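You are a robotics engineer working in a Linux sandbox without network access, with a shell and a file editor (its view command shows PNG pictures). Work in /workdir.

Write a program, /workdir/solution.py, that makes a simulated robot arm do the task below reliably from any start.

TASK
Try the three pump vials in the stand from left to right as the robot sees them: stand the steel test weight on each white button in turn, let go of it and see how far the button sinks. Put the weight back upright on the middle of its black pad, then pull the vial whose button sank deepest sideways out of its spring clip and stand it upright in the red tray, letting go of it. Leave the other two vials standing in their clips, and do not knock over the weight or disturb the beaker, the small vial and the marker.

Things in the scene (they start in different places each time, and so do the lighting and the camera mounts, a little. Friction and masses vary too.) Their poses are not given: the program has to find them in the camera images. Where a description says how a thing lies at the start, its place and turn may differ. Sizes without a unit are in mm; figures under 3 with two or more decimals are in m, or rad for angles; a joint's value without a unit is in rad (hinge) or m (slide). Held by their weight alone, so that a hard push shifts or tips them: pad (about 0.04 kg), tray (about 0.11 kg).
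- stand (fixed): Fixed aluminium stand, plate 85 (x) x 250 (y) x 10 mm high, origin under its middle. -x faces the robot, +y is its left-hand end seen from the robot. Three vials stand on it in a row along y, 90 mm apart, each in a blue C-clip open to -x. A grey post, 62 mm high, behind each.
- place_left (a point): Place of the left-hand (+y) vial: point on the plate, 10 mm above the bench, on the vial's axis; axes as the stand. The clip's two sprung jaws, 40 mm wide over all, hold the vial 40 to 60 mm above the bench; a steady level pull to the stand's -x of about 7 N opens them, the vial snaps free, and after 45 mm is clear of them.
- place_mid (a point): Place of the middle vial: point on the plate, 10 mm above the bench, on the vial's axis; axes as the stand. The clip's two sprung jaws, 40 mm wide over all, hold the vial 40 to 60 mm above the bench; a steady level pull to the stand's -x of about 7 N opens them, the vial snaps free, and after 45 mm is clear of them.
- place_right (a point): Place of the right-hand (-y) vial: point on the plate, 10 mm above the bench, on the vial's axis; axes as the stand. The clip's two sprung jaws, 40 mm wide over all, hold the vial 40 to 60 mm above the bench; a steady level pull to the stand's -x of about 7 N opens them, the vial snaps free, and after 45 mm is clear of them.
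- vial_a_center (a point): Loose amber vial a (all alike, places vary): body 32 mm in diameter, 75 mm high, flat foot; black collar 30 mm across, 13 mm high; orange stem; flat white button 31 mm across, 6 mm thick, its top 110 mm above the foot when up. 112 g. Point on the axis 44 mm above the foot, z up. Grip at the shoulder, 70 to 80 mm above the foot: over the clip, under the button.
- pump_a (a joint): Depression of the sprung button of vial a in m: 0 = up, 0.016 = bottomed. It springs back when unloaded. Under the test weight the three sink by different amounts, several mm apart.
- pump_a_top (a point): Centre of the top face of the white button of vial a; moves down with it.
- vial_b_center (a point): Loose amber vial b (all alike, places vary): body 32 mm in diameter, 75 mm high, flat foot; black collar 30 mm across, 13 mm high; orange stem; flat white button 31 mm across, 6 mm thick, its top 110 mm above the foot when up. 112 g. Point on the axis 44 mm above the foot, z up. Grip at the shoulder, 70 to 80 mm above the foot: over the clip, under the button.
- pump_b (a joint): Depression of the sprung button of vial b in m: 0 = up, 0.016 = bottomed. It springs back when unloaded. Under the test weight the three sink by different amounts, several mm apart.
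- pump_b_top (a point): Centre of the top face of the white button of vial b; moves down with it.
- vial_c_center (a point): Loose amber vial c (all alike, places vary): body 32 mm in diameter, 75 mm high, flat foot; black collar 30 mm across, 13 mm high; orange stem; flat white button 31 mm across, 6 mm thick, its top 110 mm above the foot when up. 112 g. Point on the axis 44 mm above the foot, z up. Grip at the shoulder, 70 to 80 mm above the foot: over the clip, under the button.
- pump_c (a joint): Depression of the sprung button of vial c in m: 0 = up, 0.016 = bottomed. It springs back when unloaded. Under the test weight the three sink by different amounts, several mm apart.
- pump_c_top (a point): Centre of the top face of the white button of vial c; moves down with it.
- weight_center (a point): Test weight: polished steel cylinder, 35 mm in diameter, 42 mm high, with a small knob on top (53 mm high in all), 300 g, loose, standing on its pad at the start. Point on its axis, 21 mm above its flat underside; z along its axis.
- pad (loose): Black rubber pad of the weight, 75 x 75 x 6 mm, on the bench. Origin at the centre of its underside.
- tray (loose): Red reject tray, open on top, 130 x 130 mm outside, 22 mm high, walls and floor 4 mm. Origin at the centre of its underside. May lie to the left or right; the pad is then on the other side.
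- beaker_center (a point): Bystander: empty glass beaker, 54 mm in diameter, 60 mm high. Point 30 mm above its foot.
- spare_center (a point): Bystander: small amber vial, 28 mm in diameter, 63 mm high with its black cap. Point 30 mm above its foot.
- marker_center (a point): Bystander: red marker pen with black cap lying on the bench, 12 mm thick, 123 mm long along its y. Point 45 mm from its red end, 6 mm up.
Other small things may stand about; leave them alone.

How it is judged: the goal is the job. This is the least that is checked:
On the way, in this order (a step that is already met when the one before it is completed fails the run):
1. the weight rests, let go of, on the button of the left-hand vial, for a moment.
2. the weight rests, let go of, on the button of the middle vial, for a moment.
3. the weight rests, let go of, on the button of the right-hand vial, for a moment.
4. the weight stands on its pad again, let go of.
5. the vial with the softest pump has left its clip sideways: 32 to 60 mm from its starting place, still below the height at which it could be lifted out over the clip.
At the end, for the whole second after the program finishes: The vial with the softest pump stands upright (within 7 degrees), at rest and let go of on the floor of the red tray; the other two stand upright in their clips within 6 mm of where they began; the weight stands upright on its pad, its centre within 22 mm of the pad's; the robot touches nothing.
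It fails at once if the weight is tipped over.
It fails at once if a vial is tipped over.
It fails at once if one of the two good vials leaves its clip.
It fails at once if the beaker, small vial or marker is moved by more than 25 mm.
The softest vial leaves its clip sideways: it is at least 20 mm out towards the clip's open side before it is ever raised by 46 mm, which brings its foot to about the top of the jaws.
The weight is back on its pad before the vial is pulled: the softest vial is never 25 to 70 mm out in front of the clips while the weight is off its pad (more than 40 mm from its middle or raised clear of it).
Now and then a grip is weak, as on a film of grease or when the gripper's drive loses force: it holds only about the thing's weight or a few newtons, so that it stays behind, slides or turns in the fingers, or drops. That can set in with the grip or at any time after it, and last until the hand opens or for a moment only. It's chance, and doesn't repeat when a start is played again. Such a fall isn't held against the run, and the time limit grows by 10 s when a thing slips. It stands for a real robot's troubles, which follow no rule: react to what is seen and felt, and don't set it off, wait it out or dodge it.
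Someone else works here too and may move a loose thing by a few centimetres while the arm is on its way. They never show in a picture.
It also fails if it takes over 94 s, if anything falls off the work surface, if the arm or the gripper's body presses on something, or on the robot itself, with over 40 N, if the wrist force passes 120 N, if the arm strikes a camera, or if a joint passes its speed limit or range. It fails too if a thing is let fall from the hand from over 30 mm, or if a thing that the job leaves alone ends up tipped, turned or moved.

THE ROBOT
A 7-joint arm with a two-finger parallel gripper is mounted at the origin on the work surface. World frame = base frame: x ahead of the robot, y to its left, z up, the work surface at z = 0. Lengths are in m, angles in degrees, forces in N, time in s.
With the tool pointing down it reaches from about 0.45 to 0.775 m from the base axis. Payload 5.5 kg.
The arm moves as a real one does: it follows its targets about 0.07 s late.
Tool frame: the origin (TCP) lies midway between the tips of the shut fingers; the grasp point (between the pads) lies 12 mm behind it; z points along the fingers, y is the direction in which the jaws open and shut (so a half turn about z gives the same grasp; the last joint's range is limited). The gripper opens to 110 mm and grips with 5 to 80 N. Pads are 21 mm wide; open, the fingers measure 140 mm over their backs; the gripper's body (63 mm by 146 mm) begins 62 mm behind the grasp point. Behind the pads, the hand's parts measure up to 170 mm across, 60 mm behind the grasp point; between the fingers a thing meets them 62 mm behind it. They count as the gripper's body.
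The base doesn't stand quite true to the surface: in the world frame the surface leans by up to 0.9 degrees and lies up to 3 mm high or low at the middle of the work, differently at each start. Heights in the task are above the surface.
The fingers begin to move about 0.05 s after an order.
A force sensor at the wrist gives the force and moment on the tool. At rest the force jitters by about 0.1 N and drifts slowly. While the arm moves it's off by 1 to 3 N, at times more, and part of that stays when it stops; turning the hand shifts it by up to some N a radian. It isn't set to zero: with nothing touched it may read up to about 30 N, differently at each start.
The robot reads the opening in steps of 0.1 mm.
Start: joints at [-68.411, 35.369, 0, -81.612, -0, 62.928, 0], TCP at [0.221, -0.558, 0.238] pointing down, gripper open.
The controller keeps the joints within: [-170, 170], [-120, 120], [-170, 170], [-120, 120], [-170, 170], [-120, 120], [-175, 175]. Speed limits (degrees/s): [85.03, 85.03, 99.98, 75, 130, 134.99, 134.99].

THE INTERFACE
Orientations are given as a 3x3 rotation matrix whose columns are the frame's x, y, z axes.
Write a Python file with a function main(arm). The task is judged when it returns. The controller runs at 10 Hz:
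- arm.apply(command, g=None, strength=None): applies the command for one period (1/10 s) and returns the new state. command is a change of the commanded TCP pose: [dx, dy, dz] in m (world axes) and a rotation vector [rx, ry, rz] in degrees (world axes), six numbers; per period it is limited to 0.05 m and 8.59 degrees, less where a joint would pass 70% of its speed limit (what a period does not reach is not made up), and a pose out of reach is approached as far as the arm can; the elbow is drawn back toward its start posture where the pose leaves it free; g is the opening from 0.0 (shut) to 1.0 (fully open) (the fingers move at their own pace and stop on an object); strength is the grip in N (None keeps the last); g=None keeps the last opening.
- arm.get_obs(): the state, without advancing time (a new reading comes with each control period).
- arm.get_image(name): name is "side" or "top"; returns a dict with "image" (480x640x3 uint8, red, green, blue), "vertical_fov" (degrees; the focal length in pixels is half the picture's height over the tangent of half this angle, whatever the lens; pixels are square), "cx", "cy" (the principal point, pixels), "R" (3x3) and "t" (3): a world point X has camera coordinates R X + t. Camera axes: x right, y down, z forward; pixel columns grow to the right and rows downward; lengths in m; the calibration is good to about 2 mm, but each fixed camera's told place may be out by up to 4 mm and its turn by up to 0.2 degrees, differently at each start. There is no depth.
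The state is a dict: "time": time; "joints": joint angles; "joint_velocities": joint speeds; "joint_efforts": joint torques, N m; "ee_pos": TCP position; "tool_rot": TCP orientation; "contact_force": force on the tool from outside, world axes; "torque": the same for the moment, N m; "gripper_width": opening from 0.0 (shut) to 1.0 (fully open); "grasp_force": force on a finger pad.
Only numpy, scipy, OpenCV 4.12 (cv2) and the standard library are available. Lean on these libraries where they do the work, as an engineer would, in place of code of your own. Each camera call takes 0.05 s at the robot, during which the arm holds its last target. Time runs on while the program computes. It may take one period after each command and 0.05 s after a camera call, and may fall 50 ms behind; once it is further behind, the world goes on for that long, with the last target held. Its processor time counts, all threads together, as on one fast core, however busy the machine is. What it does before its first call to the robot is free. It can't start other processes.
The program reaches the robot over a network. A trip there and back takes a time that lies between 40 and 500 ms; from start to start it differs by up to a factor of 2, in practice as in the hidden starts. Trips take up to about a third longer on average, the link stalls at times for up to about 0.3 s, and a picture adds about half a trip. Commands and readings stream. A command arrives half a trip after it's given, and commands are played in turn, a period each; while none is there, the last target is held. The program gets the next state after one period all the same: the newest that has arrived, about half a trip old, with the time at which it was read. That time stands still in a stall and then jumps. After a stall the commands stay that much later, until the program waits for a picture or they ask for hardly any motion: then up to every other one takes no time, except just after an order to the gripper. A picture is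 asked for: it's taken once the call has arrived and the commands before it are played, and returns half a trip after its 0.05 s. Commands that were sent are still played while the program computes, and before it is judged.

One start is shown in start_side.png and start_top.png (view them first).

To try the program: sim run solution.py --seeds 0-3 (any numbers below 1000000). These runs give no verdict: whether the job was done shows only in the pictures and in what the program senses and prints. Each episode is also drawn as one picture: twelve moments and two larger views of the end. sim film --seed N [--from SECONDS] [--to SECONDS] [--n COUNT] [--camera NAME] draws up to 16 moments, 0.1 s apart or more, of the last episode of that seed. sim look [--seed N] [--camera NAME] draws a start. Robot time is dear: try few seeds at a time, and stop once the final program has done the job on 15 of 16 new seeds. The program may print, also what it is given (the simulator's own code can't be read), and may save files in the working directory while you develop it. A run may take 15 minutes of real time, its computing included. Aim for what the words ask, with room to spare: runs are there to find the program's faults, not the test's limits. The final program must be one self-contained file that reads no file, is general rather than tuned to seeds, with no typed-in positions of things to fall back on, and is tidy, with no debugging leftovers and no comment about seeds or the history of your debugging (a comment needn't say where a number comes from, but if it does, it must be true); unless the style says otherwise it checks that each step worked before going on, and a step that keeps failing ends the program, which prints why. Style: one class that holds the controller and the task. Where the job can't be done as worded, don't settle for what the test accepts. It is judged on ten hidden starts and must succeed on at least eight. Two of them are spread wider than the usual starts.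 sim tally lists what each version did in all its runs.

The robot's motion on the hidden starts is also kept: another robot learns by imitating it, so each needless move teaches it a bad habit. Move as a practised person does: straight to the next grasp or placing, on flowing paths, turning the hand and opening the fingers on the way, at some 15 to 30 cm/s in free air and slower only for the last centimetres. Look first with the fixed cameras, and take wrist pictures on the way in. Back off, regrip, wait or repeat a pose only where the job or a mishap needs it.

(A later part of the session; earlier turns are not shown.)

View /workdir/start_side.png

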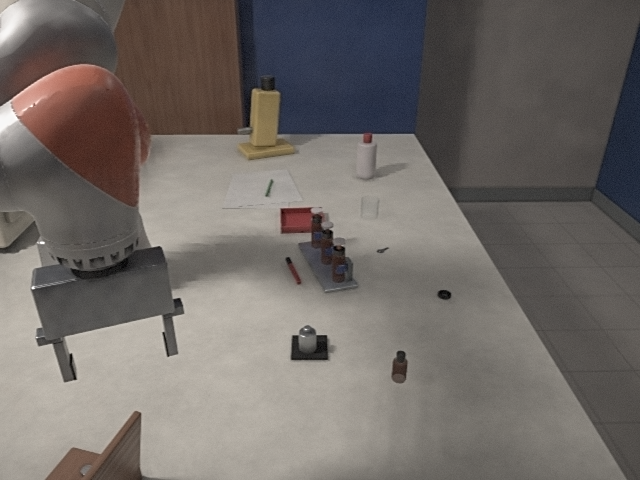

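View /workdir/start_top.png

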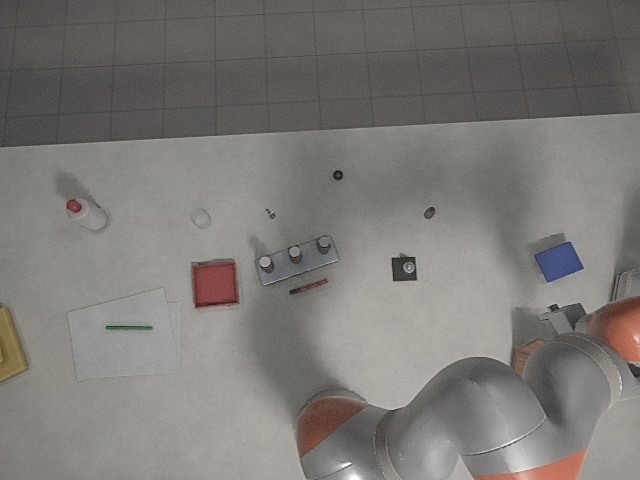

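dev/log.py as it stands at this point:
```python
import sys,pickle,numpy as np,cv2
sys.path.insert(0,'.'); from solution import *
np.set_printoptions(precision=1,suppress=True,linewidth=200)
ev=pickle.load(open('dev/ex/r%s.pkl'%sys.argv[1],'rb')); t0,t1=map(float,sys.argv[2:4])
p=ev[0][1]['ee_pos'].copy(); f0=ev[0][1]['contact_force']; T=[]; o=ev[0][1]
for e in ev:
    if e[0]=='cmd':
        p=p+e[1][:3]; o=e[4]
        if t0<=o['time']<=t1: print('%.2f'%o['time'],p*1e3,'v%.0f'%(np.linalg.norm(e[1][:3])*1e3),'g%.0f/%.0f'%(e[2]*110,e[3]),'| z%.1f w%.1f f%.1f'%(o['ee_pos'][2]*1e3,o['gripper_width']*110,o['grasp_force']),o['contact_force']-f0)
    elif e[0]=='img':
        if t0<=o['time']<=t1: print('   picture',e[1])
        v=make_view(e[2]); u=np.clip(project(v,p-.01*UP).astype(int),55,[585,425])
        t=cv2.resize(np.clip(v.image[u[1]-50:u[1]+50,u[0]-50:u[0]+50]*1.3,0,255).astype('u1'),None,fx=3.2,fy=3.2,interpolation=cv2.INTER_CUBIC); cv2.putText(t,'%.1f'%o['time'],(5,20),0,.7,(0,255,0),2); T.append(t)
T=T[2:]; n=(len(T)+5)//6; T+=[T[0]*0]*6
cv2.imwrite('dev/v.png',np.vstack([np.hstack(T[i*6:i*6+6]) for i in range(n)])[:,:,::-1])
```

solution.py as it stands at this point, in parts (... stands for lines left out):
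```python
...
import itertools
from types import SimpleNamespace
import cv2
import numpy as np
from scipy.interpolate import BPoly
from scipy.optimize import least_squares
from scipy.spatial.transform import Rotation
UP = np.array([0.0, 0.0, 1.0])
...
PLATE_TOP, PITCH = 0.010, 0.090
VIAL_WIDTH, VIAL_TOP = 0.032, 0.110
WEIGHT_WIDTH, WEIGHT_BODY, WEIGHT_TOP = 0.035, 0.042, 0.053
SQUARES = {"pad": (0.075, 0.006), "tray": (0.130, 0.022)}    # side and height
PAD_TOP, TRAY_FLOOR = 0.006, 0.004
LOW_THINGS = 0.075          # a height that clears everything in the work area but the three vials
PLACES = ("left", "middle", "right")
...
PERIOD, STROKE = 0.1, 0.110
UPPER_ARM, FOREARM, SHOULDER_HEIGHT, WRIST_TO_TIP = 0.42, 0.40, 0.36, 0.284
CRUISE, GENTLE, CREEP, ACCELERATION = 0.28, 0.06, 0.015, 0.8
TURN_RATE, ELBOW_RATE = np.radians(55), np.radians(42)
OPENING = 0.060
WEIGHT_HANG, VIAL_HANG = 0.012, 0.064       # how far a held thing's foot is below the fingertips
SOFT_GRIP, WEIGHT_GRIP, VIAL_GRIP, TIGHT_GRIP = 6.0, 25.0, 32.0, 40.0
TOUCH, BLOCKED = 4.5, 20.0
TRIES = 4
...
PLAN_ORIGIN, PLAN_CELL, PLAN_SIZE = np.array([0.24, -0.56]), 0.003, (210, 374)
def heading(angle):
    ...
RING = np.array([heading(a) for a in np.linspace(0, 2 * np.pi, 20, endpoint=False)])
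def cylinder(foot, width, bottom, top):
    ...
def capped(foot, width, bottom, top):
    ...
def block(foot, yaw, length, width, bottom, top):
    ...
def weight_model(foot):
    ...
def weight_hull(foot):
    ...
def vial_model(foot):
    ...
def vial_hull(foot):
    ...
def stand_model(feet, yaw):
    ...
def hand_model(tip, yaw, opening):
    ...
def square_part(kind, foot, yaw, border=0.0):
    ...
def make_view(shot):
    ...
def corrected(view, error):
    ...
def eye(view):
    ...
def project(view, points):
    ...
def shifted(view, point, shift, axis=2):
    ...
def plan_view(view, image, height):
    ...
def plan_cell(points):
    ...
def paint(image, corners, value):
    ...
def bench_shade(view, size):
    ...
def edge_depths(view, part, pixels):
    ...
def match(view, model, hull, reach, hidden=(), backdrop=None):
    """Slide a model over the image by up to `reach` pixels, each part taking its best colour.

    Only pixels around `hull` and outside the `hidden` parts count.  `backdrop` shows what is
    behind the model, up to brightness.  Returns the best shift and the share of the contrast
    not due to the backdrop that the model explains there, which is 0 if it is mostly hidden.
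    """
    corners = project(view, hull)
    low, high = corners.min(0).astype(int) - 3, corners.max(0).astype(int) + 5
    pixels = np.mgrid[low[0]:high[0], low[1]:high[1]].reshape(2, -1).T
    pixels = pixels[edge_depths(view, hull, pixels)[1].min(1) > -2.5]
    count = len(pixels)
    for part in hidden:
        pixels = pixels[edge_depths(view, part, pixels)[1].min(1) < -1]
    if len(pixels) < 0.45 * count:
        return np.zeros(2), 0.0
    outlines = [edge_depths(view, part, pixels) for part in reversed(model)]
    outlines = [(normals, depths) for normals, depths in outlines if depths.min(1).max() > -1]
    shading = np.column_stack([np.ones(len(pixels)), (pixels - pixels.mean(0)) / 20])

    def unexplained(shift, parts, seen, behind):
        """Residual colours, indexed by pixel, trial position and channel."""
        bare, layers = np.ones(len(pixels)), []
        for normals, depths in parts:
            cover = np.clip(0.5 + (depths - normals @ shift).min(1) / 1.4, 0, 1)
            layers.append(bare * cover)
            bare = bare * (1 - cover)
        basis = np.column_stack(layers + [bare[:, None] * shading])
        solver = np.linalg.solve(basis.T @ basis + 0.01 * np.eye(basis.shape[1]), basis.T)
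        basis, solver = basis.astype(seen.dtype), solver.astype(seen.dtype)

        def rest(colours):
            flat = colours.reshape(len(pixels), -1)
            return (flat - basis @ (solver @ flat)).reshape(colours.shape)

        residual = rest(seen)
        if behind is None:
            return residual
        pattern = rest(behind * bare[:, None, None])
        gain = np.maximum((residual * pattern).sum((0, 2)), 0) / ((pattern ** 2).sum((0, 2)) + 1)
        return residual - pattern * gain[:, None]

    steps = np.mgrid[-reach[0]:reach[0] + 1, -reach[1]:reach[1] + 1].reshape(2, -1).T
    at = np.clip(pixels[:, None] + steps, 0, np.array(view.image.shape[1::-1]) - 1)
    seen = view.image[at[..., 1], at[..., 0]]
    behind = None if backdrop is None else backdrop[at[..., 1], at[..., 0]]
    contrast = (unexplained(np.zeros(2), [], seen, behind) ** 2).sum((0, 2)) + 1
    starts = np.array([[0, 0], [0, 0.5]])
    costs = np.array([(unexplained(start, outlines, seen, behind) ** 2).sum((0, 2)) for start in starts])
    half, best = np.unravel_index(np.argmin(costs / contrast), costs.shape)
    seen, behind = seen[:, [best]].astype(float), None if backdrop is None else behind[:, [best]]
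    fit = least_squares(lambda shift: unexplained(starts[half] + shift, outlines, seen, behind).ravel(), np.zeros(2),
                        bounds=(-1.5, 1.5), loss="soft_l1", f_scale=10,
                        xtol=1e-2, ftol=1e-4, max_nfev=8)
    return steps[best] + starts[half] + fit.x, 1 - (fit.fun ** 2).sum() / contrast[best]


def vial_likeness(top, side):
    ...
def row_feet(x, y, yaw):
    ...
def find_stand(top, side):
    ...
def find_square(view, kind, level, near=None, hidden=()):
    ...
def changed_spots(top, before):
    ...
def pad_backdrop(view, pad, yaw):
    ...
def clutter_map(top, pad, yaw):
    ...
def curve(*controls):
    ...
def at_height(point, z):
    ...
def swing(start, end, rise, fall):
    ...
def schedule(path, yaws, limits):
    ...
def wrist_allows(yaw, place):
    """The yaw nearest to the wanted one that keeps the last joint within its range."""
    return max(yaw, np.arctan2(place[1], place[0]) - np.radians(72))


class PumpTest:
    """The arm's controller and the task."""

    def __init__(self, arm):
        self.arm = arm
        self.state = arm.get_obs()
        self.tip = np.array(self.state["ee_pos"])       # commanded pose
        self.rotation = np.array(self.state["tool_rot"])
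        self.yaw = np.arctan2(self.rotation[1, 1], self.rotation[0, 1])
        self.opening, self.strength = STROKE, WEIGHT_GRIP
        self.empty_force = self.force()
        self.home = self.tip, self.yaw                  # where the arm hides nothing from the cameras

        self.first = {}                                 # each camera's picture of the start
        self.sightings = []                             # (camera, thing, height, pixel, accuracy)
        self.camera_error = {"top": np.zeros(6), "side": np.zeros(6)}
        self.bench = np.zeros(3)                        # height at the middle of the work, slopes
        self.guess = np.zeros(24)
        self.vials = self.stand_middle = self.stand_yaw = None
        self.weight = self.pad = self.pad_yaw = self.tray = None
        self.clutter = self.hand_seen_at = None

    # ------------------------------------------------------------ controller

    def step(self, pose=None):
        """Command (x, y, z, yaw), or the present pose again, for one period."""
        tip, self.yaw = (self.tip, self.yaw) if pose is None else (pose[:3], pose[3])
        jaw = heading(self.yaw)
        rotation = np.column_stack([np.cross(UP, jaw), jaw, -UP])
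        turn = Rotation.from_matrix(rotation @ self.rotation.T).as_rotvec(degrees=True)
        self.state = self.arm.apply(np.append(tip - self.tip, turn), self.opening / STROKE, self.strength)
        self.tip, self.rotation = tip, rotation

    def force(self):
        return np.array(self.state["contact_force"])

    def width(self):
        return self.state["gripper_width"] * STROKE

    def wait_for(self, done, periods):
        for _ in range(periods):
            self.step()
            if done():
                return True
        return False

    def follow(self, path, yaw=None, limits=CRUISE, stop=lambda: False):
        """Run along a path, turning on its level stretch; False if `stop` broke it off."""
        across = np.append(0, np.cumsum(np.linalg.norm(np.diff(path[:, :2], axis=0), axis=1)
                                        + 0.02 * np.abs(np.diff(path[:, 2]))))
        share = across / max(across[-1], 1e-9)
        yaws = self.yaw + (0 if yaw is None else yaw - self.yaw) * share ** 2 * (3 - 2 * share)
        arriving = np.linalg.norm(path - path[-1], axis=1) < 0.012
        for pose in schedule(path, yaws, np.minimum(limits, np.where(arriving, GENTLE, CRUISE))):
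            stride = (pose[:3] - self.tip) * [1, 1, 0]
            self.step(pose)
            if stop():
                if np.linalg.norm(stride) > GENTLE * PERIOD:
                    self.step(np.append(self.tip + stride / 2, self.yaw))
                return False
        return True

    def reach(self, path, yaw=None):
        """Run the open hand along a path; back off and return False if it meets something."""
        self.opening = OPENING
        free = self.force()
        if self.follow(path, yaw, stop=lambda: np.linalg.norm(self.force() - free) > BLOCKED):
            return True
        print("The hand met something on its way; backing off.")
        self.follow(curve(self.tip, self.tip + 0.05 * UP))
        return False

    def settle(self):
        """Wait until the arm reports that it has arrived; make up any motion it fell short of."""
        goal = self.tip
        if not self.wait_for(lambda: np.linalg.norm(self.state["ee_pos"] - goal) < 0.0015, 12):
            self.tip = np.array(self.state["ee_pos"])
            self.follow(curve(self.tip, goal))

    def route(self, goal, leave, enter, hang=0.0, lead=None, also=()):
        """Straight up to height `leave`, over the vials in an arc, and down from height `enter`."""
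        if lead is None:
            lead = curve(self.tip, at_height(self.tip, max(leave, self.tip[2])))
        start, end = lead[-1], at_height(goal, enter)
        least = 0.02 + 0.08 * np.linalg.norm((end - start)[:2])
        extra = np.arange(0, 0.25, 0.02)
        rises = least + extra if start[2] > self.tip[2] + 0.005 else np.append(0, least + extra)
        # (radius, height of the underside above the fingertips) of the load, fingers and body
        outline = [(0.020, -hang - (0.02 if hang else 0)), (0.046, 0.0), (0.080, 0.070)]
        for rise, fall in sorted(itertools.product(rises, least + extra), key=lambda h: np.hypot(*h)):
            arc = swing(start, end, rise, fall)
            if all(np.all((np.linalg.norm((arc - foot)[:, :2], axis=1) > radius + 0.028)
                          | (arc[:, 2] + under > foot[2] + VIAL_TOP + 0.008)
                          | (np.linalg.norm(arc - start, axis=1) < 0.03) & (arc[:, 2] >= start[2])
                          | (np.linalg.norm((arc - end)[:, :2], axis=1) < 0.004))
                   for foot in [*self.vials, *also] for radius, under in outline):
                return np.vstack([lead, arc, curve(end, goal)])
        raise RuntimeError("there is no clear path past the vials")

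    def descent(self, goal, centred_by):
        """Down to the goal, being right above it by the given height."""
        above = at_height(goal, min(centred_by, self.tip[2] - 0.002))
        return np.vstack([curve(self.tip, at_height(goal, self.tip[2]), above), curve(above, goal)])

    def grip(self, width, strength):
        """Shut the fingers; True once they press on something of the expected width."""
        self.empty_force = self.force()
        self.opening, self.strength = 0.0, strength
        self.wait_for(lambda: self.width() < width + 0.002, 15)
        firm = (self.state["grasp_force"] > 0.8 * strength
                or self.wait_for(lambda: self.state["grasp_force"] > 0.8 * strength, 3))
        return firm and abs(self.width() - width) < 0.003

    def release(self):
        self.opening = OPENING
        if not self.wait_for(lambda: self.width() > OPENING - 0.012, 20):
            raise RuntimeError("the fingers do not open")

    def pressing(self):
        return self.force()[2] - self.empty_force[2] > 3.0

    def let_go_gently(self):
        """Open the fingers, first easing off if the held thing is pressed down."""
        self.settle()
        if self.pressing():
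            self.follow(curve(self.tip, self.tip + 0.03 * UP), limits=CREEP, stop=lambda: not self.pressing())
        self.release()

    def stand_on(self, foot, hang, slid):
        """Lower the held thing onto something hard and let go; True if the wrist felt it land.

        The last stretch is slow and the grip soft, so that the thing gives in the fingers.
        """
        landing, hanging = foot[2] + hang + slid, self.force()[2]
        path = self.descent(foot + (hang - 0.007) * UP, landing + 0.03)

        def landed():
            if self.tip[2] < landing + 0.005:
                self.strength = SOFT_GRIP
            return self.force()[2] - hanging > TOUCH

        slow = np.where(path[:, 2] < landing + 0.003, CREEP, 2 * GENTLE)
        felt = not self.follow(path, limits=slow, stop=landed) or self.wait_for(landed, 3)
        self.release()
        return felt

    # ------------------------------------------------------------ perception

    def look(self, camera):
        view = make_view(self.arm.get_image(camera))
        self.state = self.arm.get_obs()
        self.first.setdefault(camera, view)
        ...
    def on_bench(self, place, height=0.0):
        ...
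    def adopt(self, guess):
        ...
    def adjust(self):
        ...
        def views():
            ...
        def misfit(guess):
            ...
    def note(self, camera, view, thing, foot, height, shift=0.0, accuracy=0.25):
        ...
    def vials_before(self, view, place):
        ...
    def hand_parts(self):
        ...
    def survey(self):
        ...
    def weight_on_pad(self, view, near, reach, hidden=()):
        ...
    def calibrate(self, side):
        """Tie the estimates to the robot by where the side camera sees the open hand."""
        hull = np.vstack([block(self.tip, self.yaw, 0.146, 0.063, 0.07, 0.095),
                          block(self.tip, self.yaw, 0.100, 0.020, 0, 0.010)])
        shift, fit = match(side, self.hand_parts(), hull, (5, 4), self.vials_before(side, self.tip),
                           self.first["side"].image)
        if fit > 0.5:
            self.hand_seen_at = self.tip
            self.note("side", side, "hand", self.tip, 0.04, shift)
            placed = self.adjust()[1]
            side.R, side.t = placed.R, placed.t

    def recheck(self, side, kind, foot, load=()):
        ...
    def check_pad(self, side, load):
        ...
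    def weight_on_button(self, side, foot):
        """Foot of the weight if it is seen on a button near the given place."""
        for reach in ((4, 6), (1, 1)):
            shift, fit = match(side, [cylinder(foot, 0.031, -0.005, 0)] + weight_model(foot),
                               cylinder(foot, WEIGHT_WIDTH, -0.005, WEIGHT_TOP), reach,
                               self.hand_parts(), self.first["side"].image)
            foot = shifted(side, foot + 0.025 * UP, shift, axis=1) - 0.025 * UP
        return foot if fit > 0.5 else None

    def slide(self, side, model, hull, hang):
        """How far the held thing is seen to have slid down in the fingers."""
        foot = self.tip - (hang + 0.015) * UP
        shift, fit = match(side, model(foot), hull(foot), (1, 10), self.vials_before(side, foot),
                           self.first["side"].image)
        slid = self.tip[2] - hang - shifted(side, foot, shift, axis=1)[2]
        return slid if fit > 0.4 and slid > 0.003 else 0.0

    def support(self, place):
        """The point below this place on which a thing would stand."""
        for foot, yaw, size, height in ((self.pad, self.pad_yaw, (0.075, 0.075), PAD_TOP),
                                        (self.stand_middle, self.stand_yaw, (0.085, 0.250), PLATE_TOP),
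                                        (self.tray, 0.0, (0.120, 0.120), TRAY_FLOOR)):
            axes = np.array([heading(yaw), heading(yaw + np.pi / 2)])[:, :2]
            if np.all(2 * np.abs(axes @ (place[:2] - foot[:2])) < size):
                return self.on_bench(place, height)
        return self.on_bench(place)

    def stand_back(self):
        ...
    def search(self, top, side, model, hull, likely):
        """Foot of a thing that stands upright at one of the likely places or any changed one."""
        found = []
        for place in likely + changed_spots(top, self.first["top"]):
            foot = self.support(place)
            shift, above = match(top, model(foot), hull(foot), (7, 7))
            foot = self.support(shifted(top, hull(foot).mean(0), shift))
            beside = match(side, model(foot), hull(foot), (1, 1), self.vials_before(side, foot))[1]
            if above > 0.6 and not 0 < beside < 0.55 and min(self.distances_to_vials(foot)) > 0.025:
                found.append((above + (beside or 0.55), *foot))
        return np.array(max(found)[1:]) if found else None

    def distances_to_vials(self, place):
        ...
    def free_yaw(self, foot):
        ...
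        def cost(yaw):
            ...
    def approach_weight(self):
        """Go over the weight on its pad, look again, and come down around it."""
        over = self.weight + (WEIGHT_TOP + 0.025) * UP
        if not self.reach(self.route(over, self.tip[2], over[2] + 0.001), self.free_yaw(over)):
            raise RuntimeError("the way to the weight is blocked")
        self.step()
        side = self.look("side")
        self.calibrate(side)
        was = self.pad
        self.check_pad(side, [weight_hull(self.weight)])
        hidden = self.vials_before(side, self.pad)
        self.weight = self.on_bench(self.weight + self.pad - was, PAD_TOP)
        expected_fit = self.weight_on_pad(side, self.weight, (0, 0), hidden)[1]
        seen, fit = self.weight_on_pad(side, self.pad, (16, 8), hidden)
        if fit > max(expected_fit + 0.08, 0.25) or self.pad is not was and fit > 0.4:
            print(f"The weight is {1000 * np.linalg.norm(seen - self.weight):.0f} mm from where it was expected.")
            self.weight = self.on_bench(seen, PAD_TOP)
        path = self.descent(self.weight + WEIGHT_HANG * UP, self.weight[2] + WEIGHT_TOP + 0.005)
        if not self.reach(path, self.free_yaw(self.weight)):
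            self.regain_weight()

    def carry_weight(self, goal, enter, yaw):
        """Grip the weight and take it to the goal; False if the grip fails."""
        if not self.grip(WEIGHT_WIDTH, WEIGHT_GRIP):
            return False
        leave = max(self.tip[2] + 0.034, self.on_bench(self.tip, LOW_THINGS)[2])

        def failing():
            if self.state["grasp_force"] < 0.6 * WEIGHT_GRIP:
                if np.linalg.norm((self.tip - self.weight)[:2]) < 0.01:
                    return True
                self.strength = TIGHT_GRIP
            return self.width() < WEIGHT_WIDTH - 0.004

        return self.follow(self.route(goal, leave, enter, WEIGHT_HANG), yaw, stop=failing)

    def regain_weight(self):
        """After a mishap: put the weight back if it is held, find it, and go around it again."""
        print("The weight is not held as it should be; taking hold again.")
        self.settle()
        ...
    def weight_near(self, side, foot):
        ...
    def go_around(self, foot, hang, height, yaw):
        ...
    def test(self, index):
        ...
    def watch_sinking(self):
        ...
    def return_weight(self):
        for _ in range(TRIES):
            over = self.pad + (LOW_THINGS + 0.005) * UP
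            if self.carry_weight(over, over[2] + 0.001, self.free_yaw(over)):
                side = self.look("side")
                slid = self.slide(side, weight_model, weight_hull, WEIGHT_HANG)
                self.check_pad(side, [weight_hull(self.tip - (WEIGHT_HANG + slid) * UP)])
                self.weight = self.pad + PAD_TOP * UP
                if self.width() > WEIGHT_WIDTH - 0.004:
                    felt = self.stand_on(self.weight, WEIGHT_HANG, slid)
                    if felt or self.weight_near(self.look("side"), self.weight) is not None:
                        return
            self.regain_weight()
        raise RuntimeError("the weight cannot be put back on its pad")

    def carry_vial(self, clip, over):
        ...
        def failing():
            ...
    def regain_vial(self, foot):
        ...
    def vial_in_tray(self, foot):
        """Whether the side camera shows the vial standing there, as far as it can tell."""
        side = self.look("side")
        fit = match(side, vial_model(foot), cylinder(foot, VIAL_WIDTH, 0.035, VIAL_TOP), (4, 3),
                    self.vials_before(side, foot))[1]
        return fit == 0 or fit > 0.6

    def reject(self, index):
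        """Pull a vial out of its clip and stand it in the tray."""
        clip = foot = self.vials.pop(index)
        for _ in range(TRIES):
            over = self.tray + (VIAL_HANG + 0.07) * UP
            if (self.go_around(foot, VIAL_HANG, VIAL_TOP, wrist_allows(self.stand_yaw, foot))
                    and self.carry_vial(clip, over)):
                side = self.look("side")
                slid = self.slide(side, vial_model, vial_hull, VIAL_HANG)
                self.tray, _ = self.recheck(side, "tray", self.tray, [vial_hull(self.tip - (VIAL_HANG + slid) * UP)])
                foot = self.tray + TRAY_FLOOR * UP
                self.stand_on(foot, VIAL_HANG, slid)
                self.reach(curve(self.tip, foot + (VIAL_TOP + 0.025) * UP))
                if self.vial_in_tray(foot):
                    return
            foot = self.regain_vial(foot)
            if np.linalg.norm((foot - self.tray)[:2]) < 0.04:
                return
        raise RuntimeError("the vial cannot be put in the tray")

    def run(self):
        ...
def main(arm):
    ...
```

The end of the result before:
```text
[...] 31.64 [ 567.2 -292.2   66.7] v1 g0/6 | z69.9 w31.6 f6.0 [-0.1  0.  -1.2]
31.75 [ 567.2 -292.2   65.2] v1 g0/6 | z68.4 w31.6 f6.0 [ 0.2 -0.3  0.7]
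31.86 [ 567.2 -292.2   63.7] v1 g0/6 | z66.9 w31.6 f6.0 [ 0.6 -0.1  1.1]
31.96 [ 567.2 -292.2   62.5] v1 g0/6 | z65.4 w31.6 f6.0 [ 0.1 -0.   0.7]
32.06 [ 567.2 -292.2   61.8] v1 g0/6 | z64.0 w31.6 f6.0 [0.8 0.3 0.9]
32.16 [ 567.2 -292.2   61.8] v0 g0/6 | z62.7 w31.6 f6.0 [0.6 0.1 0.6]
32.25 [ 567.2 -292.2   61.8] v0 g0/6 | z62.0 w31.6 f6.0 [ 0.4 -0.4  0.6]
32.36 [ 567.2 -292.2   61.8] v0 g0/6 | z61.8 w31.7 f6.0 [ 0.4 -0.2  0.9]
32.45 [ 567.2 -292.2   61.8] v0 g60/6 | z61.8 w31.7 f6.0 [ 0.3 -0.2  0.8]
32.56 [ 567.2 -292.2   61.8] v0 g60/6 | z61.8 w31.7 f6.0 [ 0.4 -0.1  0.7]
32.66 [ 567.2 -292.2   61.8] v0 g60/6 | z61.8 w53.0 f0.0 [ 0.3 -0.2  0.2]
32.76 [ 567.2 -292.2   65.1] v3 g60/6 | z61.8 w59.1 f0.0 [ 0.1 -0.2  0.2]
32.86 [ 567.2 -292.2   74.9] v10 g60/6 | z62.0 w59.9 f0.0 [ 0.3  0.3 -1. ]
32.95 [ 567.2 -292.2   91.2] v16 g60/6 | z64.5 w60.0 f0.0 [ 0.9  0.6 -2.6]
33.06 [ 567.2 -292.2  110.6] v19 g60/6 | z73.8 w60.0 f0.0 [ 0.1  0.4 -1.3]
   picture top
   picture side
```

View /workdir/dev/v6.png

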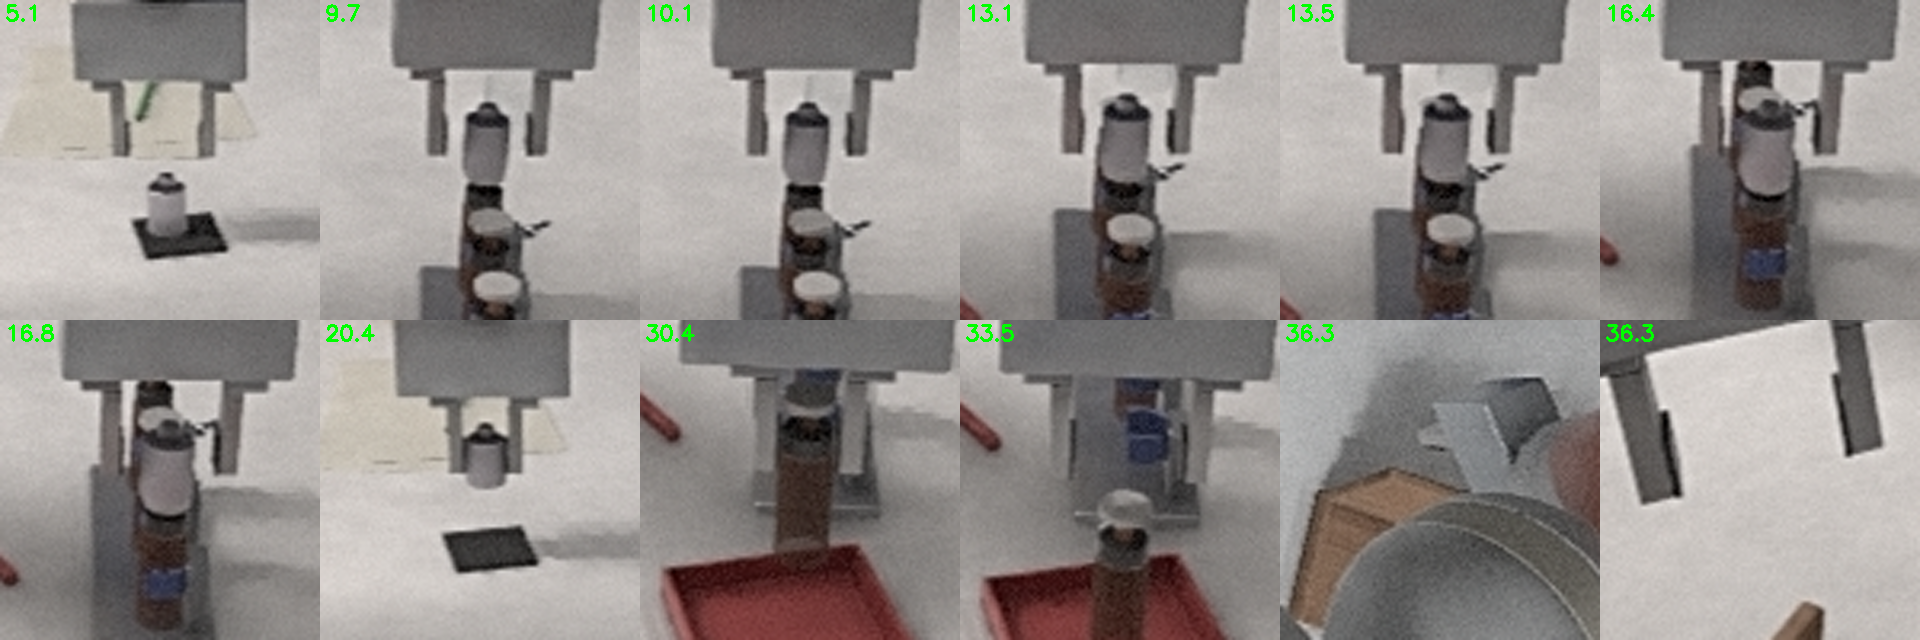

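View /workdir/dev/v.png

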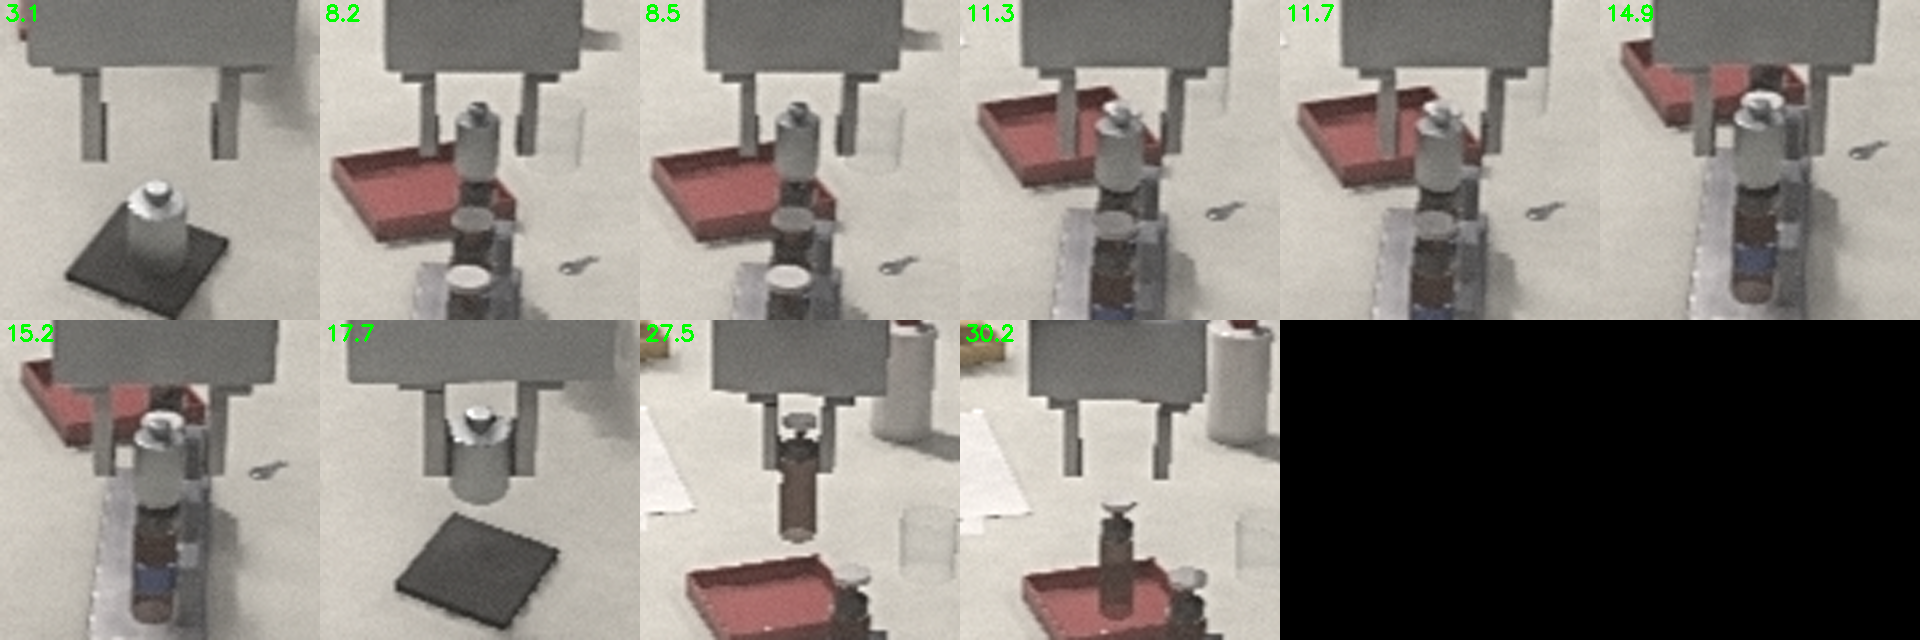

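```bash
cd /workdir; python3 - <<'E'
s=open('solution.py').read()
a=s.index("    def slide("); b=s.index("    def support")
s=s[:a]+'''    def slide(self, side, model, hull, hang):
        """How far the held thing is seen to have slid down in the fingers."""
        slides = np.arange(0, 0.033, 0.004)
        feet = [self.tip - (hang + slid) * UP for slid in slides]
        window = np.vstack([hull(feet[0]), hull(feet[-1])])
        hidden = self.vials_before(side, self.tip) + self.hand_parts()
        fits = np.array([match(side, model(foot), window, (0, 0), hidden, self.first["side"].image)[1]
                         for foot in feet])
        return slides[fits.argmax()] if fits.max() > fits[:2].max() + 0.03 else 0.0

'''+s[b:]
s=s.replace('''                    self.vials_before(side, foot))[1]
        return fit == 0 or fit > 0.6''','''                    self.vials_before(side, foot), self.first["side"].image)[1]
        return fit == 0 or fit > 0.4''')
open('solution.py','w').write(s)
E
cat > dev/rep.py <<'E'
import sys,pickle,time,inspect; sys.path.insert(0,'.')
import solution as S
from solution import *
om=S.match; Q=[]
def m(*a,**k):
    r=om(*a,**k); f=sys._getframe(1); n=f.f_code.co_name
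    if not Q or Q[-1][0]!=n: Q.append([n])
    Q[-1].append('%.2f'%r[1]); return r
S.match=m
class A:
    def __init__(s,ev):
        s.o=dict(ev[0][1]); s.im=[e for e in ev if e[0]=='img']; s.n=0; s.t=time.process_time(); s.gaps=[]; s.z=[]
    def gap(s):
        d=time.process_time()-s.t
        if d>.06: s.gaps.append('%.2f'%d)
        s.t=time.process_time()
    def get_obs(s): return s.o
    def get_image(s,n):
        s.gap(); s.n+=1; return s.im[s.n-1][2]
    def apply(s,c,g,st):
        s.gap(); w=max(g*.11,.0345 if st!=VIAL_GRIP and s.n<10 or s.n==10 and False else .031)
        s.o=dict(s.o,ee_pos=s.o['ee_pos']+c[:3],gripper_width=w/.11,grasp_force=st if g==0 else 0); return s.o
PumpTest.stand_on=(lambda f:lambda s,foot,hang,slid:(print('  slid',slid),f(s,foot,hang,slid),True)[2])(PumpTest.stand_on)
for sd in sys.argv[1:]:
    a=A(pickle.load(open('dev/ex/r%s.pkl'%sd,'rb'))); Q.clear(); print('seed',sd)
    try: PumpTest(a).run()
    except (RuntimeError,IndexError) as e: print('  !!',repr(e))
    print('  ',' | '.join(' '.join(q) for q in Q[2:])); print('   cpu',*a.gaps)
E
OMP_NUM_THREADS=1 python3 dev/rep.py 4 5 6 7 8 9
```

```text
seed 4
The buttons sank 4.3, 6.8, 11.1 mm from left to right: the right pump is the softest.
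  slid 0.024
  slid 0.0
Done: the weight is on its pad and the softest vial stands in the tray.
   calibrate 0.76 | weight_on_pad 0.74 0.73 0.71 0.73 | weight_on_button 0.92 0.92 0.92 0.92 0.83 0.83 0.84 0.84 0.85 0.86 0.85 0.85 | slide 0.29 0.39 0.53 0.56 0.65 0.67 0.67 0.64 0.57 0.90 0.77 0.50 0.37 0.36 0.36 0.36 0.34 0.26 | vial_in_tray 0.89
   cpu 0.92 0.65 0.07 0.07 0.07 0.06 0.07 0.07 0.39 0.38
seed 5
The buttons sank 10.4, 3.5, 7.1 mm from left to right: the left pump is the softest.
  slid 0.0
  slid 0.0
Done: the weight is on its pad and the softest vial stands in the tray.
   calibrate 0.96 | weight_on_pad 0.75 0.75 0.75 0.75 | weight_on_button 0.88 0.89 0.88 0.88 0.92 0.92 0.92 0.92 0.90 0.90 0.90 0.90 | slide 0.64 0.64 0.57 0.55 0.49 0.40 0.40 0.40 0.42 0.81 0.71 0.66 0.60 0.54 0.54 0.55 0.48 0.37 | vial_in_tray 0.86
   cpu 0.92 0.46 0.08 0.07 0.07 0.08 0.07 0.07 0.32 0.50
seed 6
The buttons sank 6.9, 3.7, 10.4 mm from left to right: the right pump is the softest.
  slid 0.0
  slid 0.0
Done: the weight is on its pad and the softest vial stands in the tray.
   calibrate 0.93 | weight_on_pad 0.79 0.79 0.79 0.79 | weight_on_button 0.92 0.92 0.93 0.93 0.90 0.90 0.90 0.89 0.78 0.78 0.79 0.79 | slide 0.75 0.74 0.44 0.43 0.37 0.19 0.19 0.19 0.18 0.73 0.54 0.52 0.48 0.47 0.48 0.49 0.43 0.31 | vial_in_tray 0.69
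   cpu 0.59 0.27 0.16 0.34
seed 7
The buttons sank 6.5, 10.9, 4.0 mm from left to right: the middle pump is the softest.
  slid 0.0
  slid 0.0
Done: the weight is on its pad and the softest vial stands in the tray.
   calibrate 0.91 | weight_on_pad 0.56 0.56 0.56 0.56 | weight_on_button 0.94 0.94 0.94 0.94 0.92 0.92 0.92 0.92 0.93 0.93 0.94 0.93 | slide 0.58 0.51 0.36 0.26 0.38 0.41 0.41 0.39 0.35 0.89 0.82 0.59 0.46 0.37 0.36 0.36 0.32 0.23 | vial_in_tray 0.86
   cpu 0.62 0.42 0.21 0.18
seed 8
The buttons sank 6.3, 3.3, 10.7 mm from left to right: the right pump is the softest.
  slid 0.0
The tray has been moved by 21 mm.
  slid 0.0
Done: the weight is on its pad and the softest vial stands in the tray.
   calibrate 0.54 | weight_on_pad 0.66 0.65 0.66 0.65 | weight_on_button 0.66 0.67 0.67 0.67 0.74 0.74 0.74 0.74 0.75 0.75 0.75 0.76 | slide 0.18 0.22 0.22 0.23 0.19 0.21 0.22 0.24 0.24 0.71 0.62 0.53 0.47 0.41 0.43 0.43 0.40 0.36 | vial_in_tray 0.76
   cpu 0.55 0.28 0.14 0.23
seed 9
The buttons sank 6.2, 13.1, 8.5 mm from left to right: the middle pump is the softest.
  slid 0.0
The tray has been moved by 18 mm.
  slid 0.0
Done: the weight is on its pad and the softest vial stands in the tray.
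   calibrate 0.92 | weight_on_pad 0.72 0.72 0.73 0.72 | weight_on_button 0.89 0.89 0.89 0.89 0.79 0.80 0.80 0.80 0.82 0.82 0.81 0.81 | slide 0.49 0.49 0.51 0.51 0.51 0.38 0.38 0.38 0.34 0.83 0.79 0.60 0.43 0.43 0.43 0.43 0.42 0.35 | vial_in_tray 0.83
   cpu 0.51 0.49 0.22 0.24
```

```bash
cd /workdir; python3 dev/log.py 8 0 0; cp dev/v.png dev/v6.png; python3 dev/log.py 4 0 0; python3 -c "
import cv2,numpy as np; cv2.imwrite('dev/v.png',np.vstack([cv2.imread('dev/v6.png'),cv2.imread('dev/v.png')]))"
```

View /workdir/dev/v.png

```text
   picture top
   picture side
   picture top
   picture side
```

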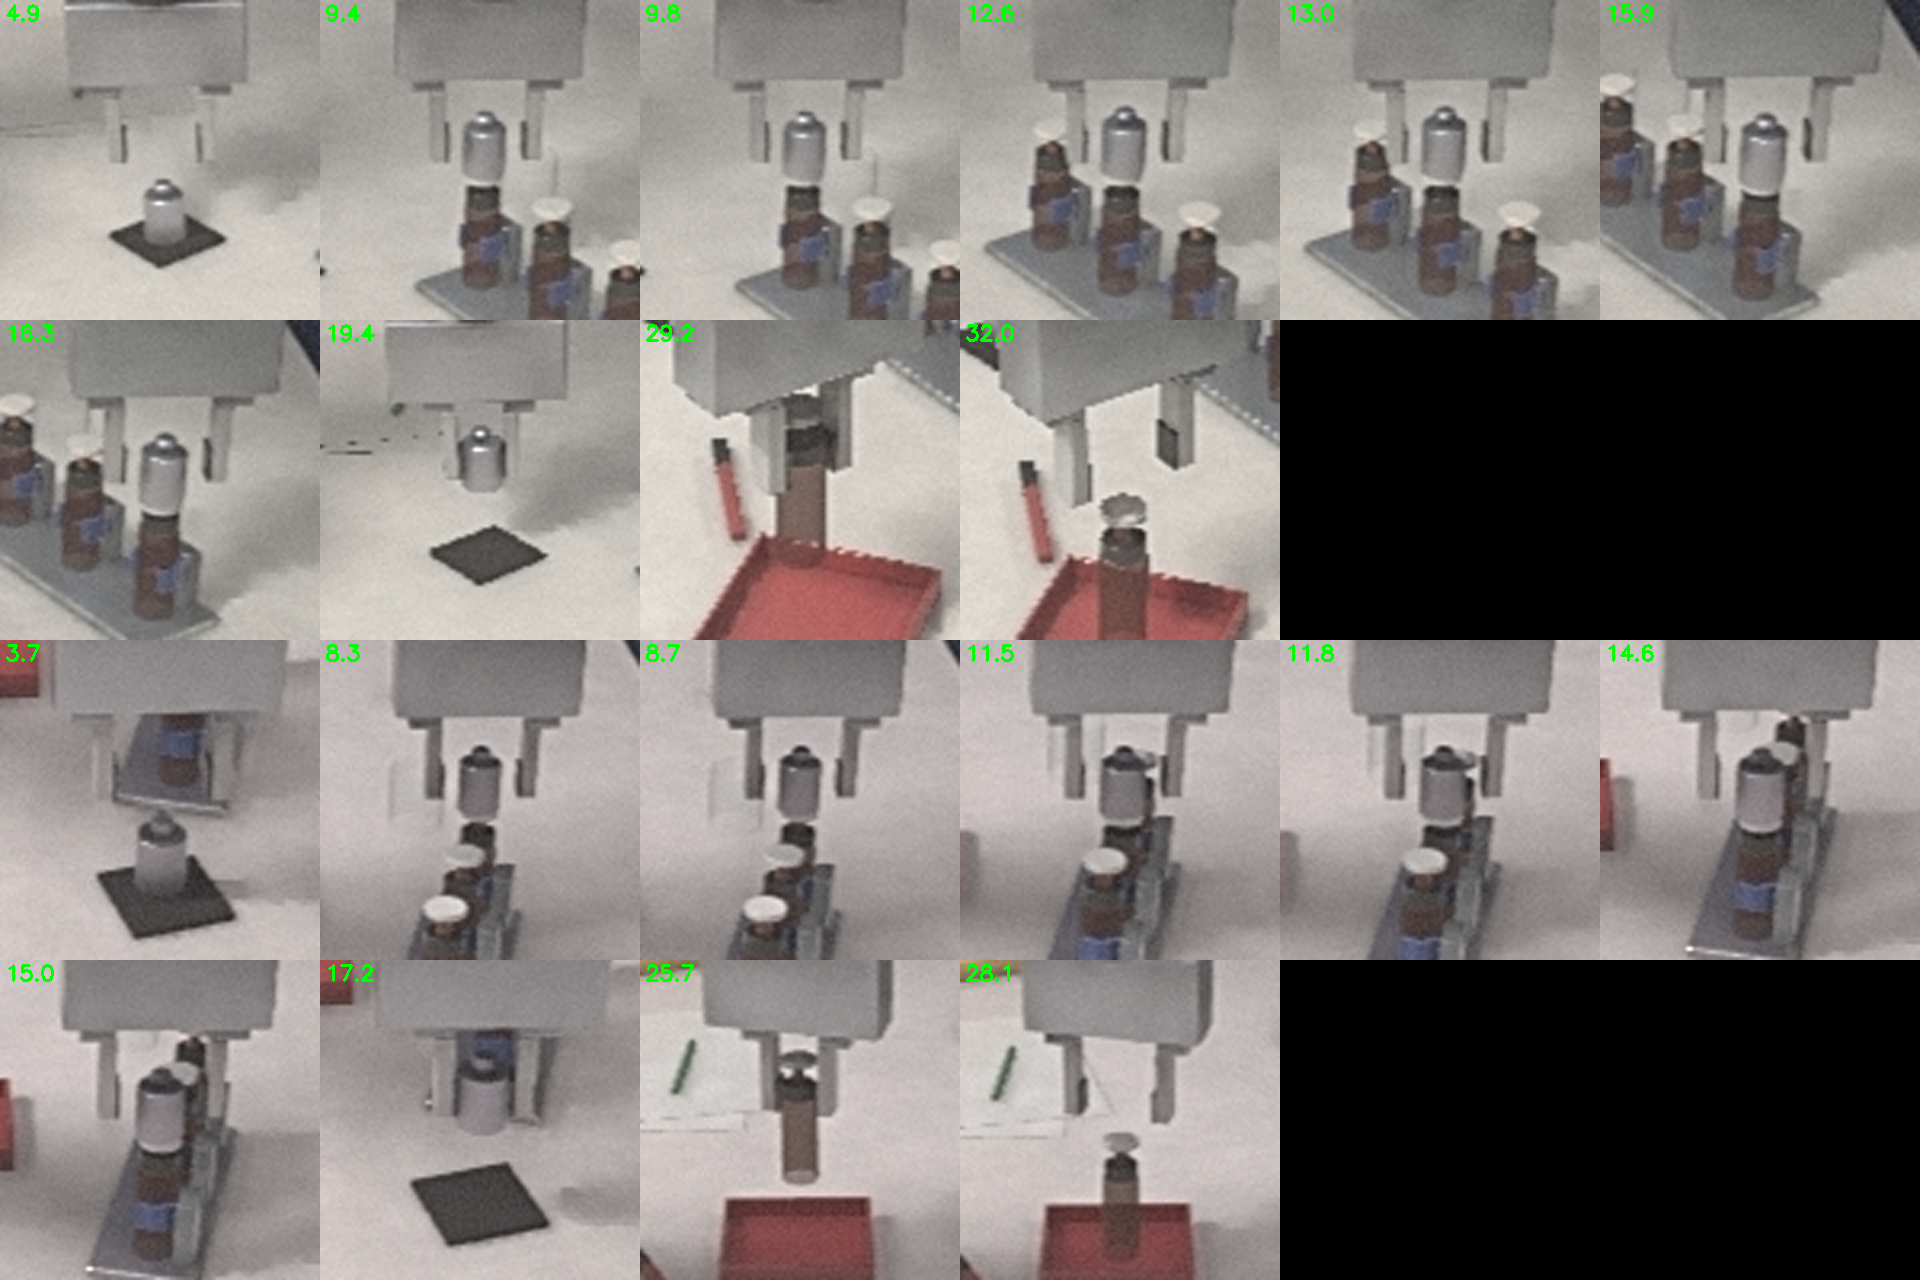

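```bash
cd /workdir; python3 - <<'E'
s=open('solution.py').read()
a=s.index("    def slide("); b=s.index("    def support"); s=s[:a]+s[b:]
a=s.index("    def stand_on"); b=s.index("    # ------------------------------------------------------------ perception")
s=s[:a]+'''    def stand_on(self, foot, hang):
        """Lower the held thing onto something hard and let go; True if the wrist felt it land.

        The last stretch is slow and the grip soft, so that the thing gives in the fingers.
        """
        landing, hanging = foot[2] + hang, self.force()[2]
        path = self.descent(foot + (hang - 0.007) * UP, landing + 0.03)
        limits = np.where(path[:, 2] < landing + 0.003, CREEP, GENTLE if self.strength == TIGHT_GRIP else 2 * GENTLE)

        def landed():
            if self.tip[2] < landing + 0.005:
                self.strength = SOFT_GRIP
            return self.force()[2] - hanging > TOUCH

        felt = not self.follow(path, limits=limits, stop=landed) or self.wait_for(landed, 3)
        self.release()
        return felt

'''+s[b:]
s=s.replace('''                side = self.look("side")
                slid = self.slide(side, weight_model, weight_hull, WEIGHT_HANG)
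                self.check_pad(side, [weight_hull(self.tip - (WEIGHT_HANG + slid) * UP)])
''','''                self.check_pad(self.look("side"), [weight_hull(self.tip - WEIGHT_HANG * UP)])
''').replace("WEIGHT_HANG, slid)","WEIGHT_HANG)").replace("VIAL_HANG, slid)","VIAL_HANG)")
s=s.replace('''                side = self.look("side")
                slid = self.slide(side, vial_model, vial_hull, VIAL_HANG)
                self.tray, _ = self.recheck(side, "tray", self.tray, [vial_hull(self.tip - (VIAL_HANG + slid) * UP)])
''','''                self.tray, _ = self.recheck(self.look("side"), "tray", self.tray, [vial_hull(self.tip - VIAL_HANG * UP)])
''')
s=s.replace("        if fit > 0.5:\n            self.hand_seen_at","        if fit > 0.3:\n            self.hand_seen_at").replace("return foot if fit > 0.5 else None","return foot if fit > 0.4 else None")
s=s.replace("        return np.zeros(2), 0.0\n","        return np.zeros(2), 0.0\n    pixels = pixels[::1 + len(pixels) // 1200]\n")
open('solution.py','w').write(s)
E
sed -i '/^PumpTest.stand_on/d' dev/rep.py; OMP_NUM_THREADS=1 python3 dev/rep.py 4 6 8
cat > dev/fault.py <<'E'

class _Fault:
    """FAULTS: {grip number: (kind, parameter)}"""
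    def __init__(s,arm): s.arm=arm; s.n=0; s.shut=False; s.d=np.zeros(3); s.done=False; s.k=0
    def get_obs(s): return s.arm.get_obs()
    def get_image(s,n): return s.arm.get_image(n)
    def apply(s,c,g,st):
        if g==0 and not s.shut: s.n+=1; s.d=np.zeros(3); s.done=False; s.k=0
        s.shut=g==0; s.d=s.d+c[:3]; kind,par=FAULTS.get(s.n,(None,0)) if s.shut else (None,0); fake=False
        far=np.linalg.norm(s.d)
        if kind=='stay' and far>par[0]+1e-4 and not s.done:
            if s.d[2]<par[1]: g=par[2]/.11; fake=True
            else: s.done=True
        if kind=='weak' and far>=par and far>0: st=5
        if kind=='drop' and far>par and s.k<3: g=.05/.11; s.k+=1; fake=True
        o=s.arm.apply(c,g,st)
        if fake: o=dict(o,gripper_width=s.last['gripper_width'],grasp_force=s.last['grasp_force']); s.hold=2
        elif getattr(s,'hold',0): s.hold-=1; o=dict(o,gripper_width=min(o['gripper_width'],s.last['gripper_width']),grasp_force=s.last['grasp_force'])
        else: s.last=o
        return o
_main0=main
def main(arm): _main0(_Fault(arm))
E
cat > dev/gof.sh <<'E'
cd /workdir; (cat solution.py; echo "FAULTS=$2"; cat dev/fault.py dev/wrap.py) > dev/runf.py; sim run dev/runf.py --seeds $1 | tee dev/last.log
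python3 - <<'P'
import re,os
t=open('/workdir/dev/last.log').read()
for s,n in re.findall(r'seed (\d+): .*?REC (\d+)',t,re.S): os.rename(f'/workdir/dev/ex/{n}.pkl',f'/workdir/dev/ex/rf{s}.pkl')
P
E
bash dev/gof.sh 10 "{1:('stay',(0,.05,.038)),3:('stay',(0,.045,.038)),5:('weak',.001),7:('stay',(0,.045,.038))}"; bash dev/gof.sh 11 "{2:('weak',.08),5:('weak',.001)}";  bash dev/gof.sh 12 "{1:('drop',.02),6:('stay',(.066,.05,.036))}"
```

```text
seed 4
The buttons sank 4.2, 6.8, 11.1 mm from left to right: the right pump is the softest.
  !! IndexError('list index out of range')
   calibrate 0.77 | weight_on_pad 0.74 0.73 0.71 0.73 | weight_on_button 0.92 0.92 0.92 0.92 0.83 0.83 0.84 0.84 0.85 0.86 0.85 0.85 | weight_on_pad 0.65 0.70
   cpu 0.60 0.34
seed 6
The buttons sank 6.9, 3.7, 10.4 mm from left to right: the right pump is the softest.
Done: the weight is on its pad and the softest vial stands in the tray.
   calibrate 0.94 | weight_on_pad 0.79 0.79 0.79 0.79 | weight_on_button 0.93 0.92 0.93 0.93 0.90 0.90 0.90 0.89 0.78 0.78 0.79 0.79 | weight_on_pad 0.77 0.77 | vial_in_tray 0.92
   cpu 0.50 0.20
seed 8
The buttons sank 6.3, 3.3, 10.7 mm from left to right: the right pump is the softest.
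The weight is not held as it should be; taking hold again.
The weight is not held as it should be; taking hold again.
  !! IndexError('list index out of range')
   calibrate 0.54 | weight_on_pad 0.66 0.65 0.66 0.65 | weight_on_button 0.66 0.67 0.67 0.67 0.74 0.74 0.74 0.74 0.75 0.75 0.75 0.76 | weight_on_pad 0.26 0.26 0.39 0.40
   cpu 0.46 0.20
seed 10: ran (48.11 s, 1.34 s of it while the program computed)
  peaks (forces smoothed over 0.04 s; joint_speed as a share of its limit): {'wrist_N': 11.35, 'joint_speed': 0.37}
  printed:
    The weight is not held as it should be; taking hold again.
    The weight is not held as it should be; taking hold again.
    The weight is not held as it should be; taking hold again.
    The weight is not held as it should be; taking hold again.
    The weight is not held as it should be; taking hold again.
    The buttons sank 8.1, 5.3, 13.1 mm from left to right: the right pump is the softest.
    Done: the weight is on its pad and the softest vial stands in the tray.
    REC 00383991
seed 10 drawn, picture: /workdir/pics/film_36_10.png
1 run
seed 11: ran (31.12 s, 0.93 s of it while the program computed)
  peaks (forces smoothed over 0.04 s; joint_speed as a share of its limit): {'wrist_N': 12.89, 'joint_speed': 0.4}
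  printed:
    The buttons sank 10.0, 5.8, 2.3 mm from left to right: the left pump is the softest.
    Done: the weight is on its pad and the softest vial stands in the tray.
    REC 01031751
seed 11 drawn, picture: /workdir/pics/film_37_11.png
1 run
seed 12: ran (33.3 s, 0.68 s of it while the program computed)
  peaks (forces smoothed over 0.04 s; joint_speed as a share of its limit): {'wrist_N': 65.23, 'joint_speed': 0.34}
  printed:
    The weight is not held as it should be; taking hold again.
    The buttons sank 2.2, 5.0, 9.3 mm from left to right: the right pump is the softest.
    Done: the weight is on its pad and the softest vial stands in the tray.
    REC 04866279
seed 12 drawn, picture: /workdir/pics/film_38_12.png
1 run
```

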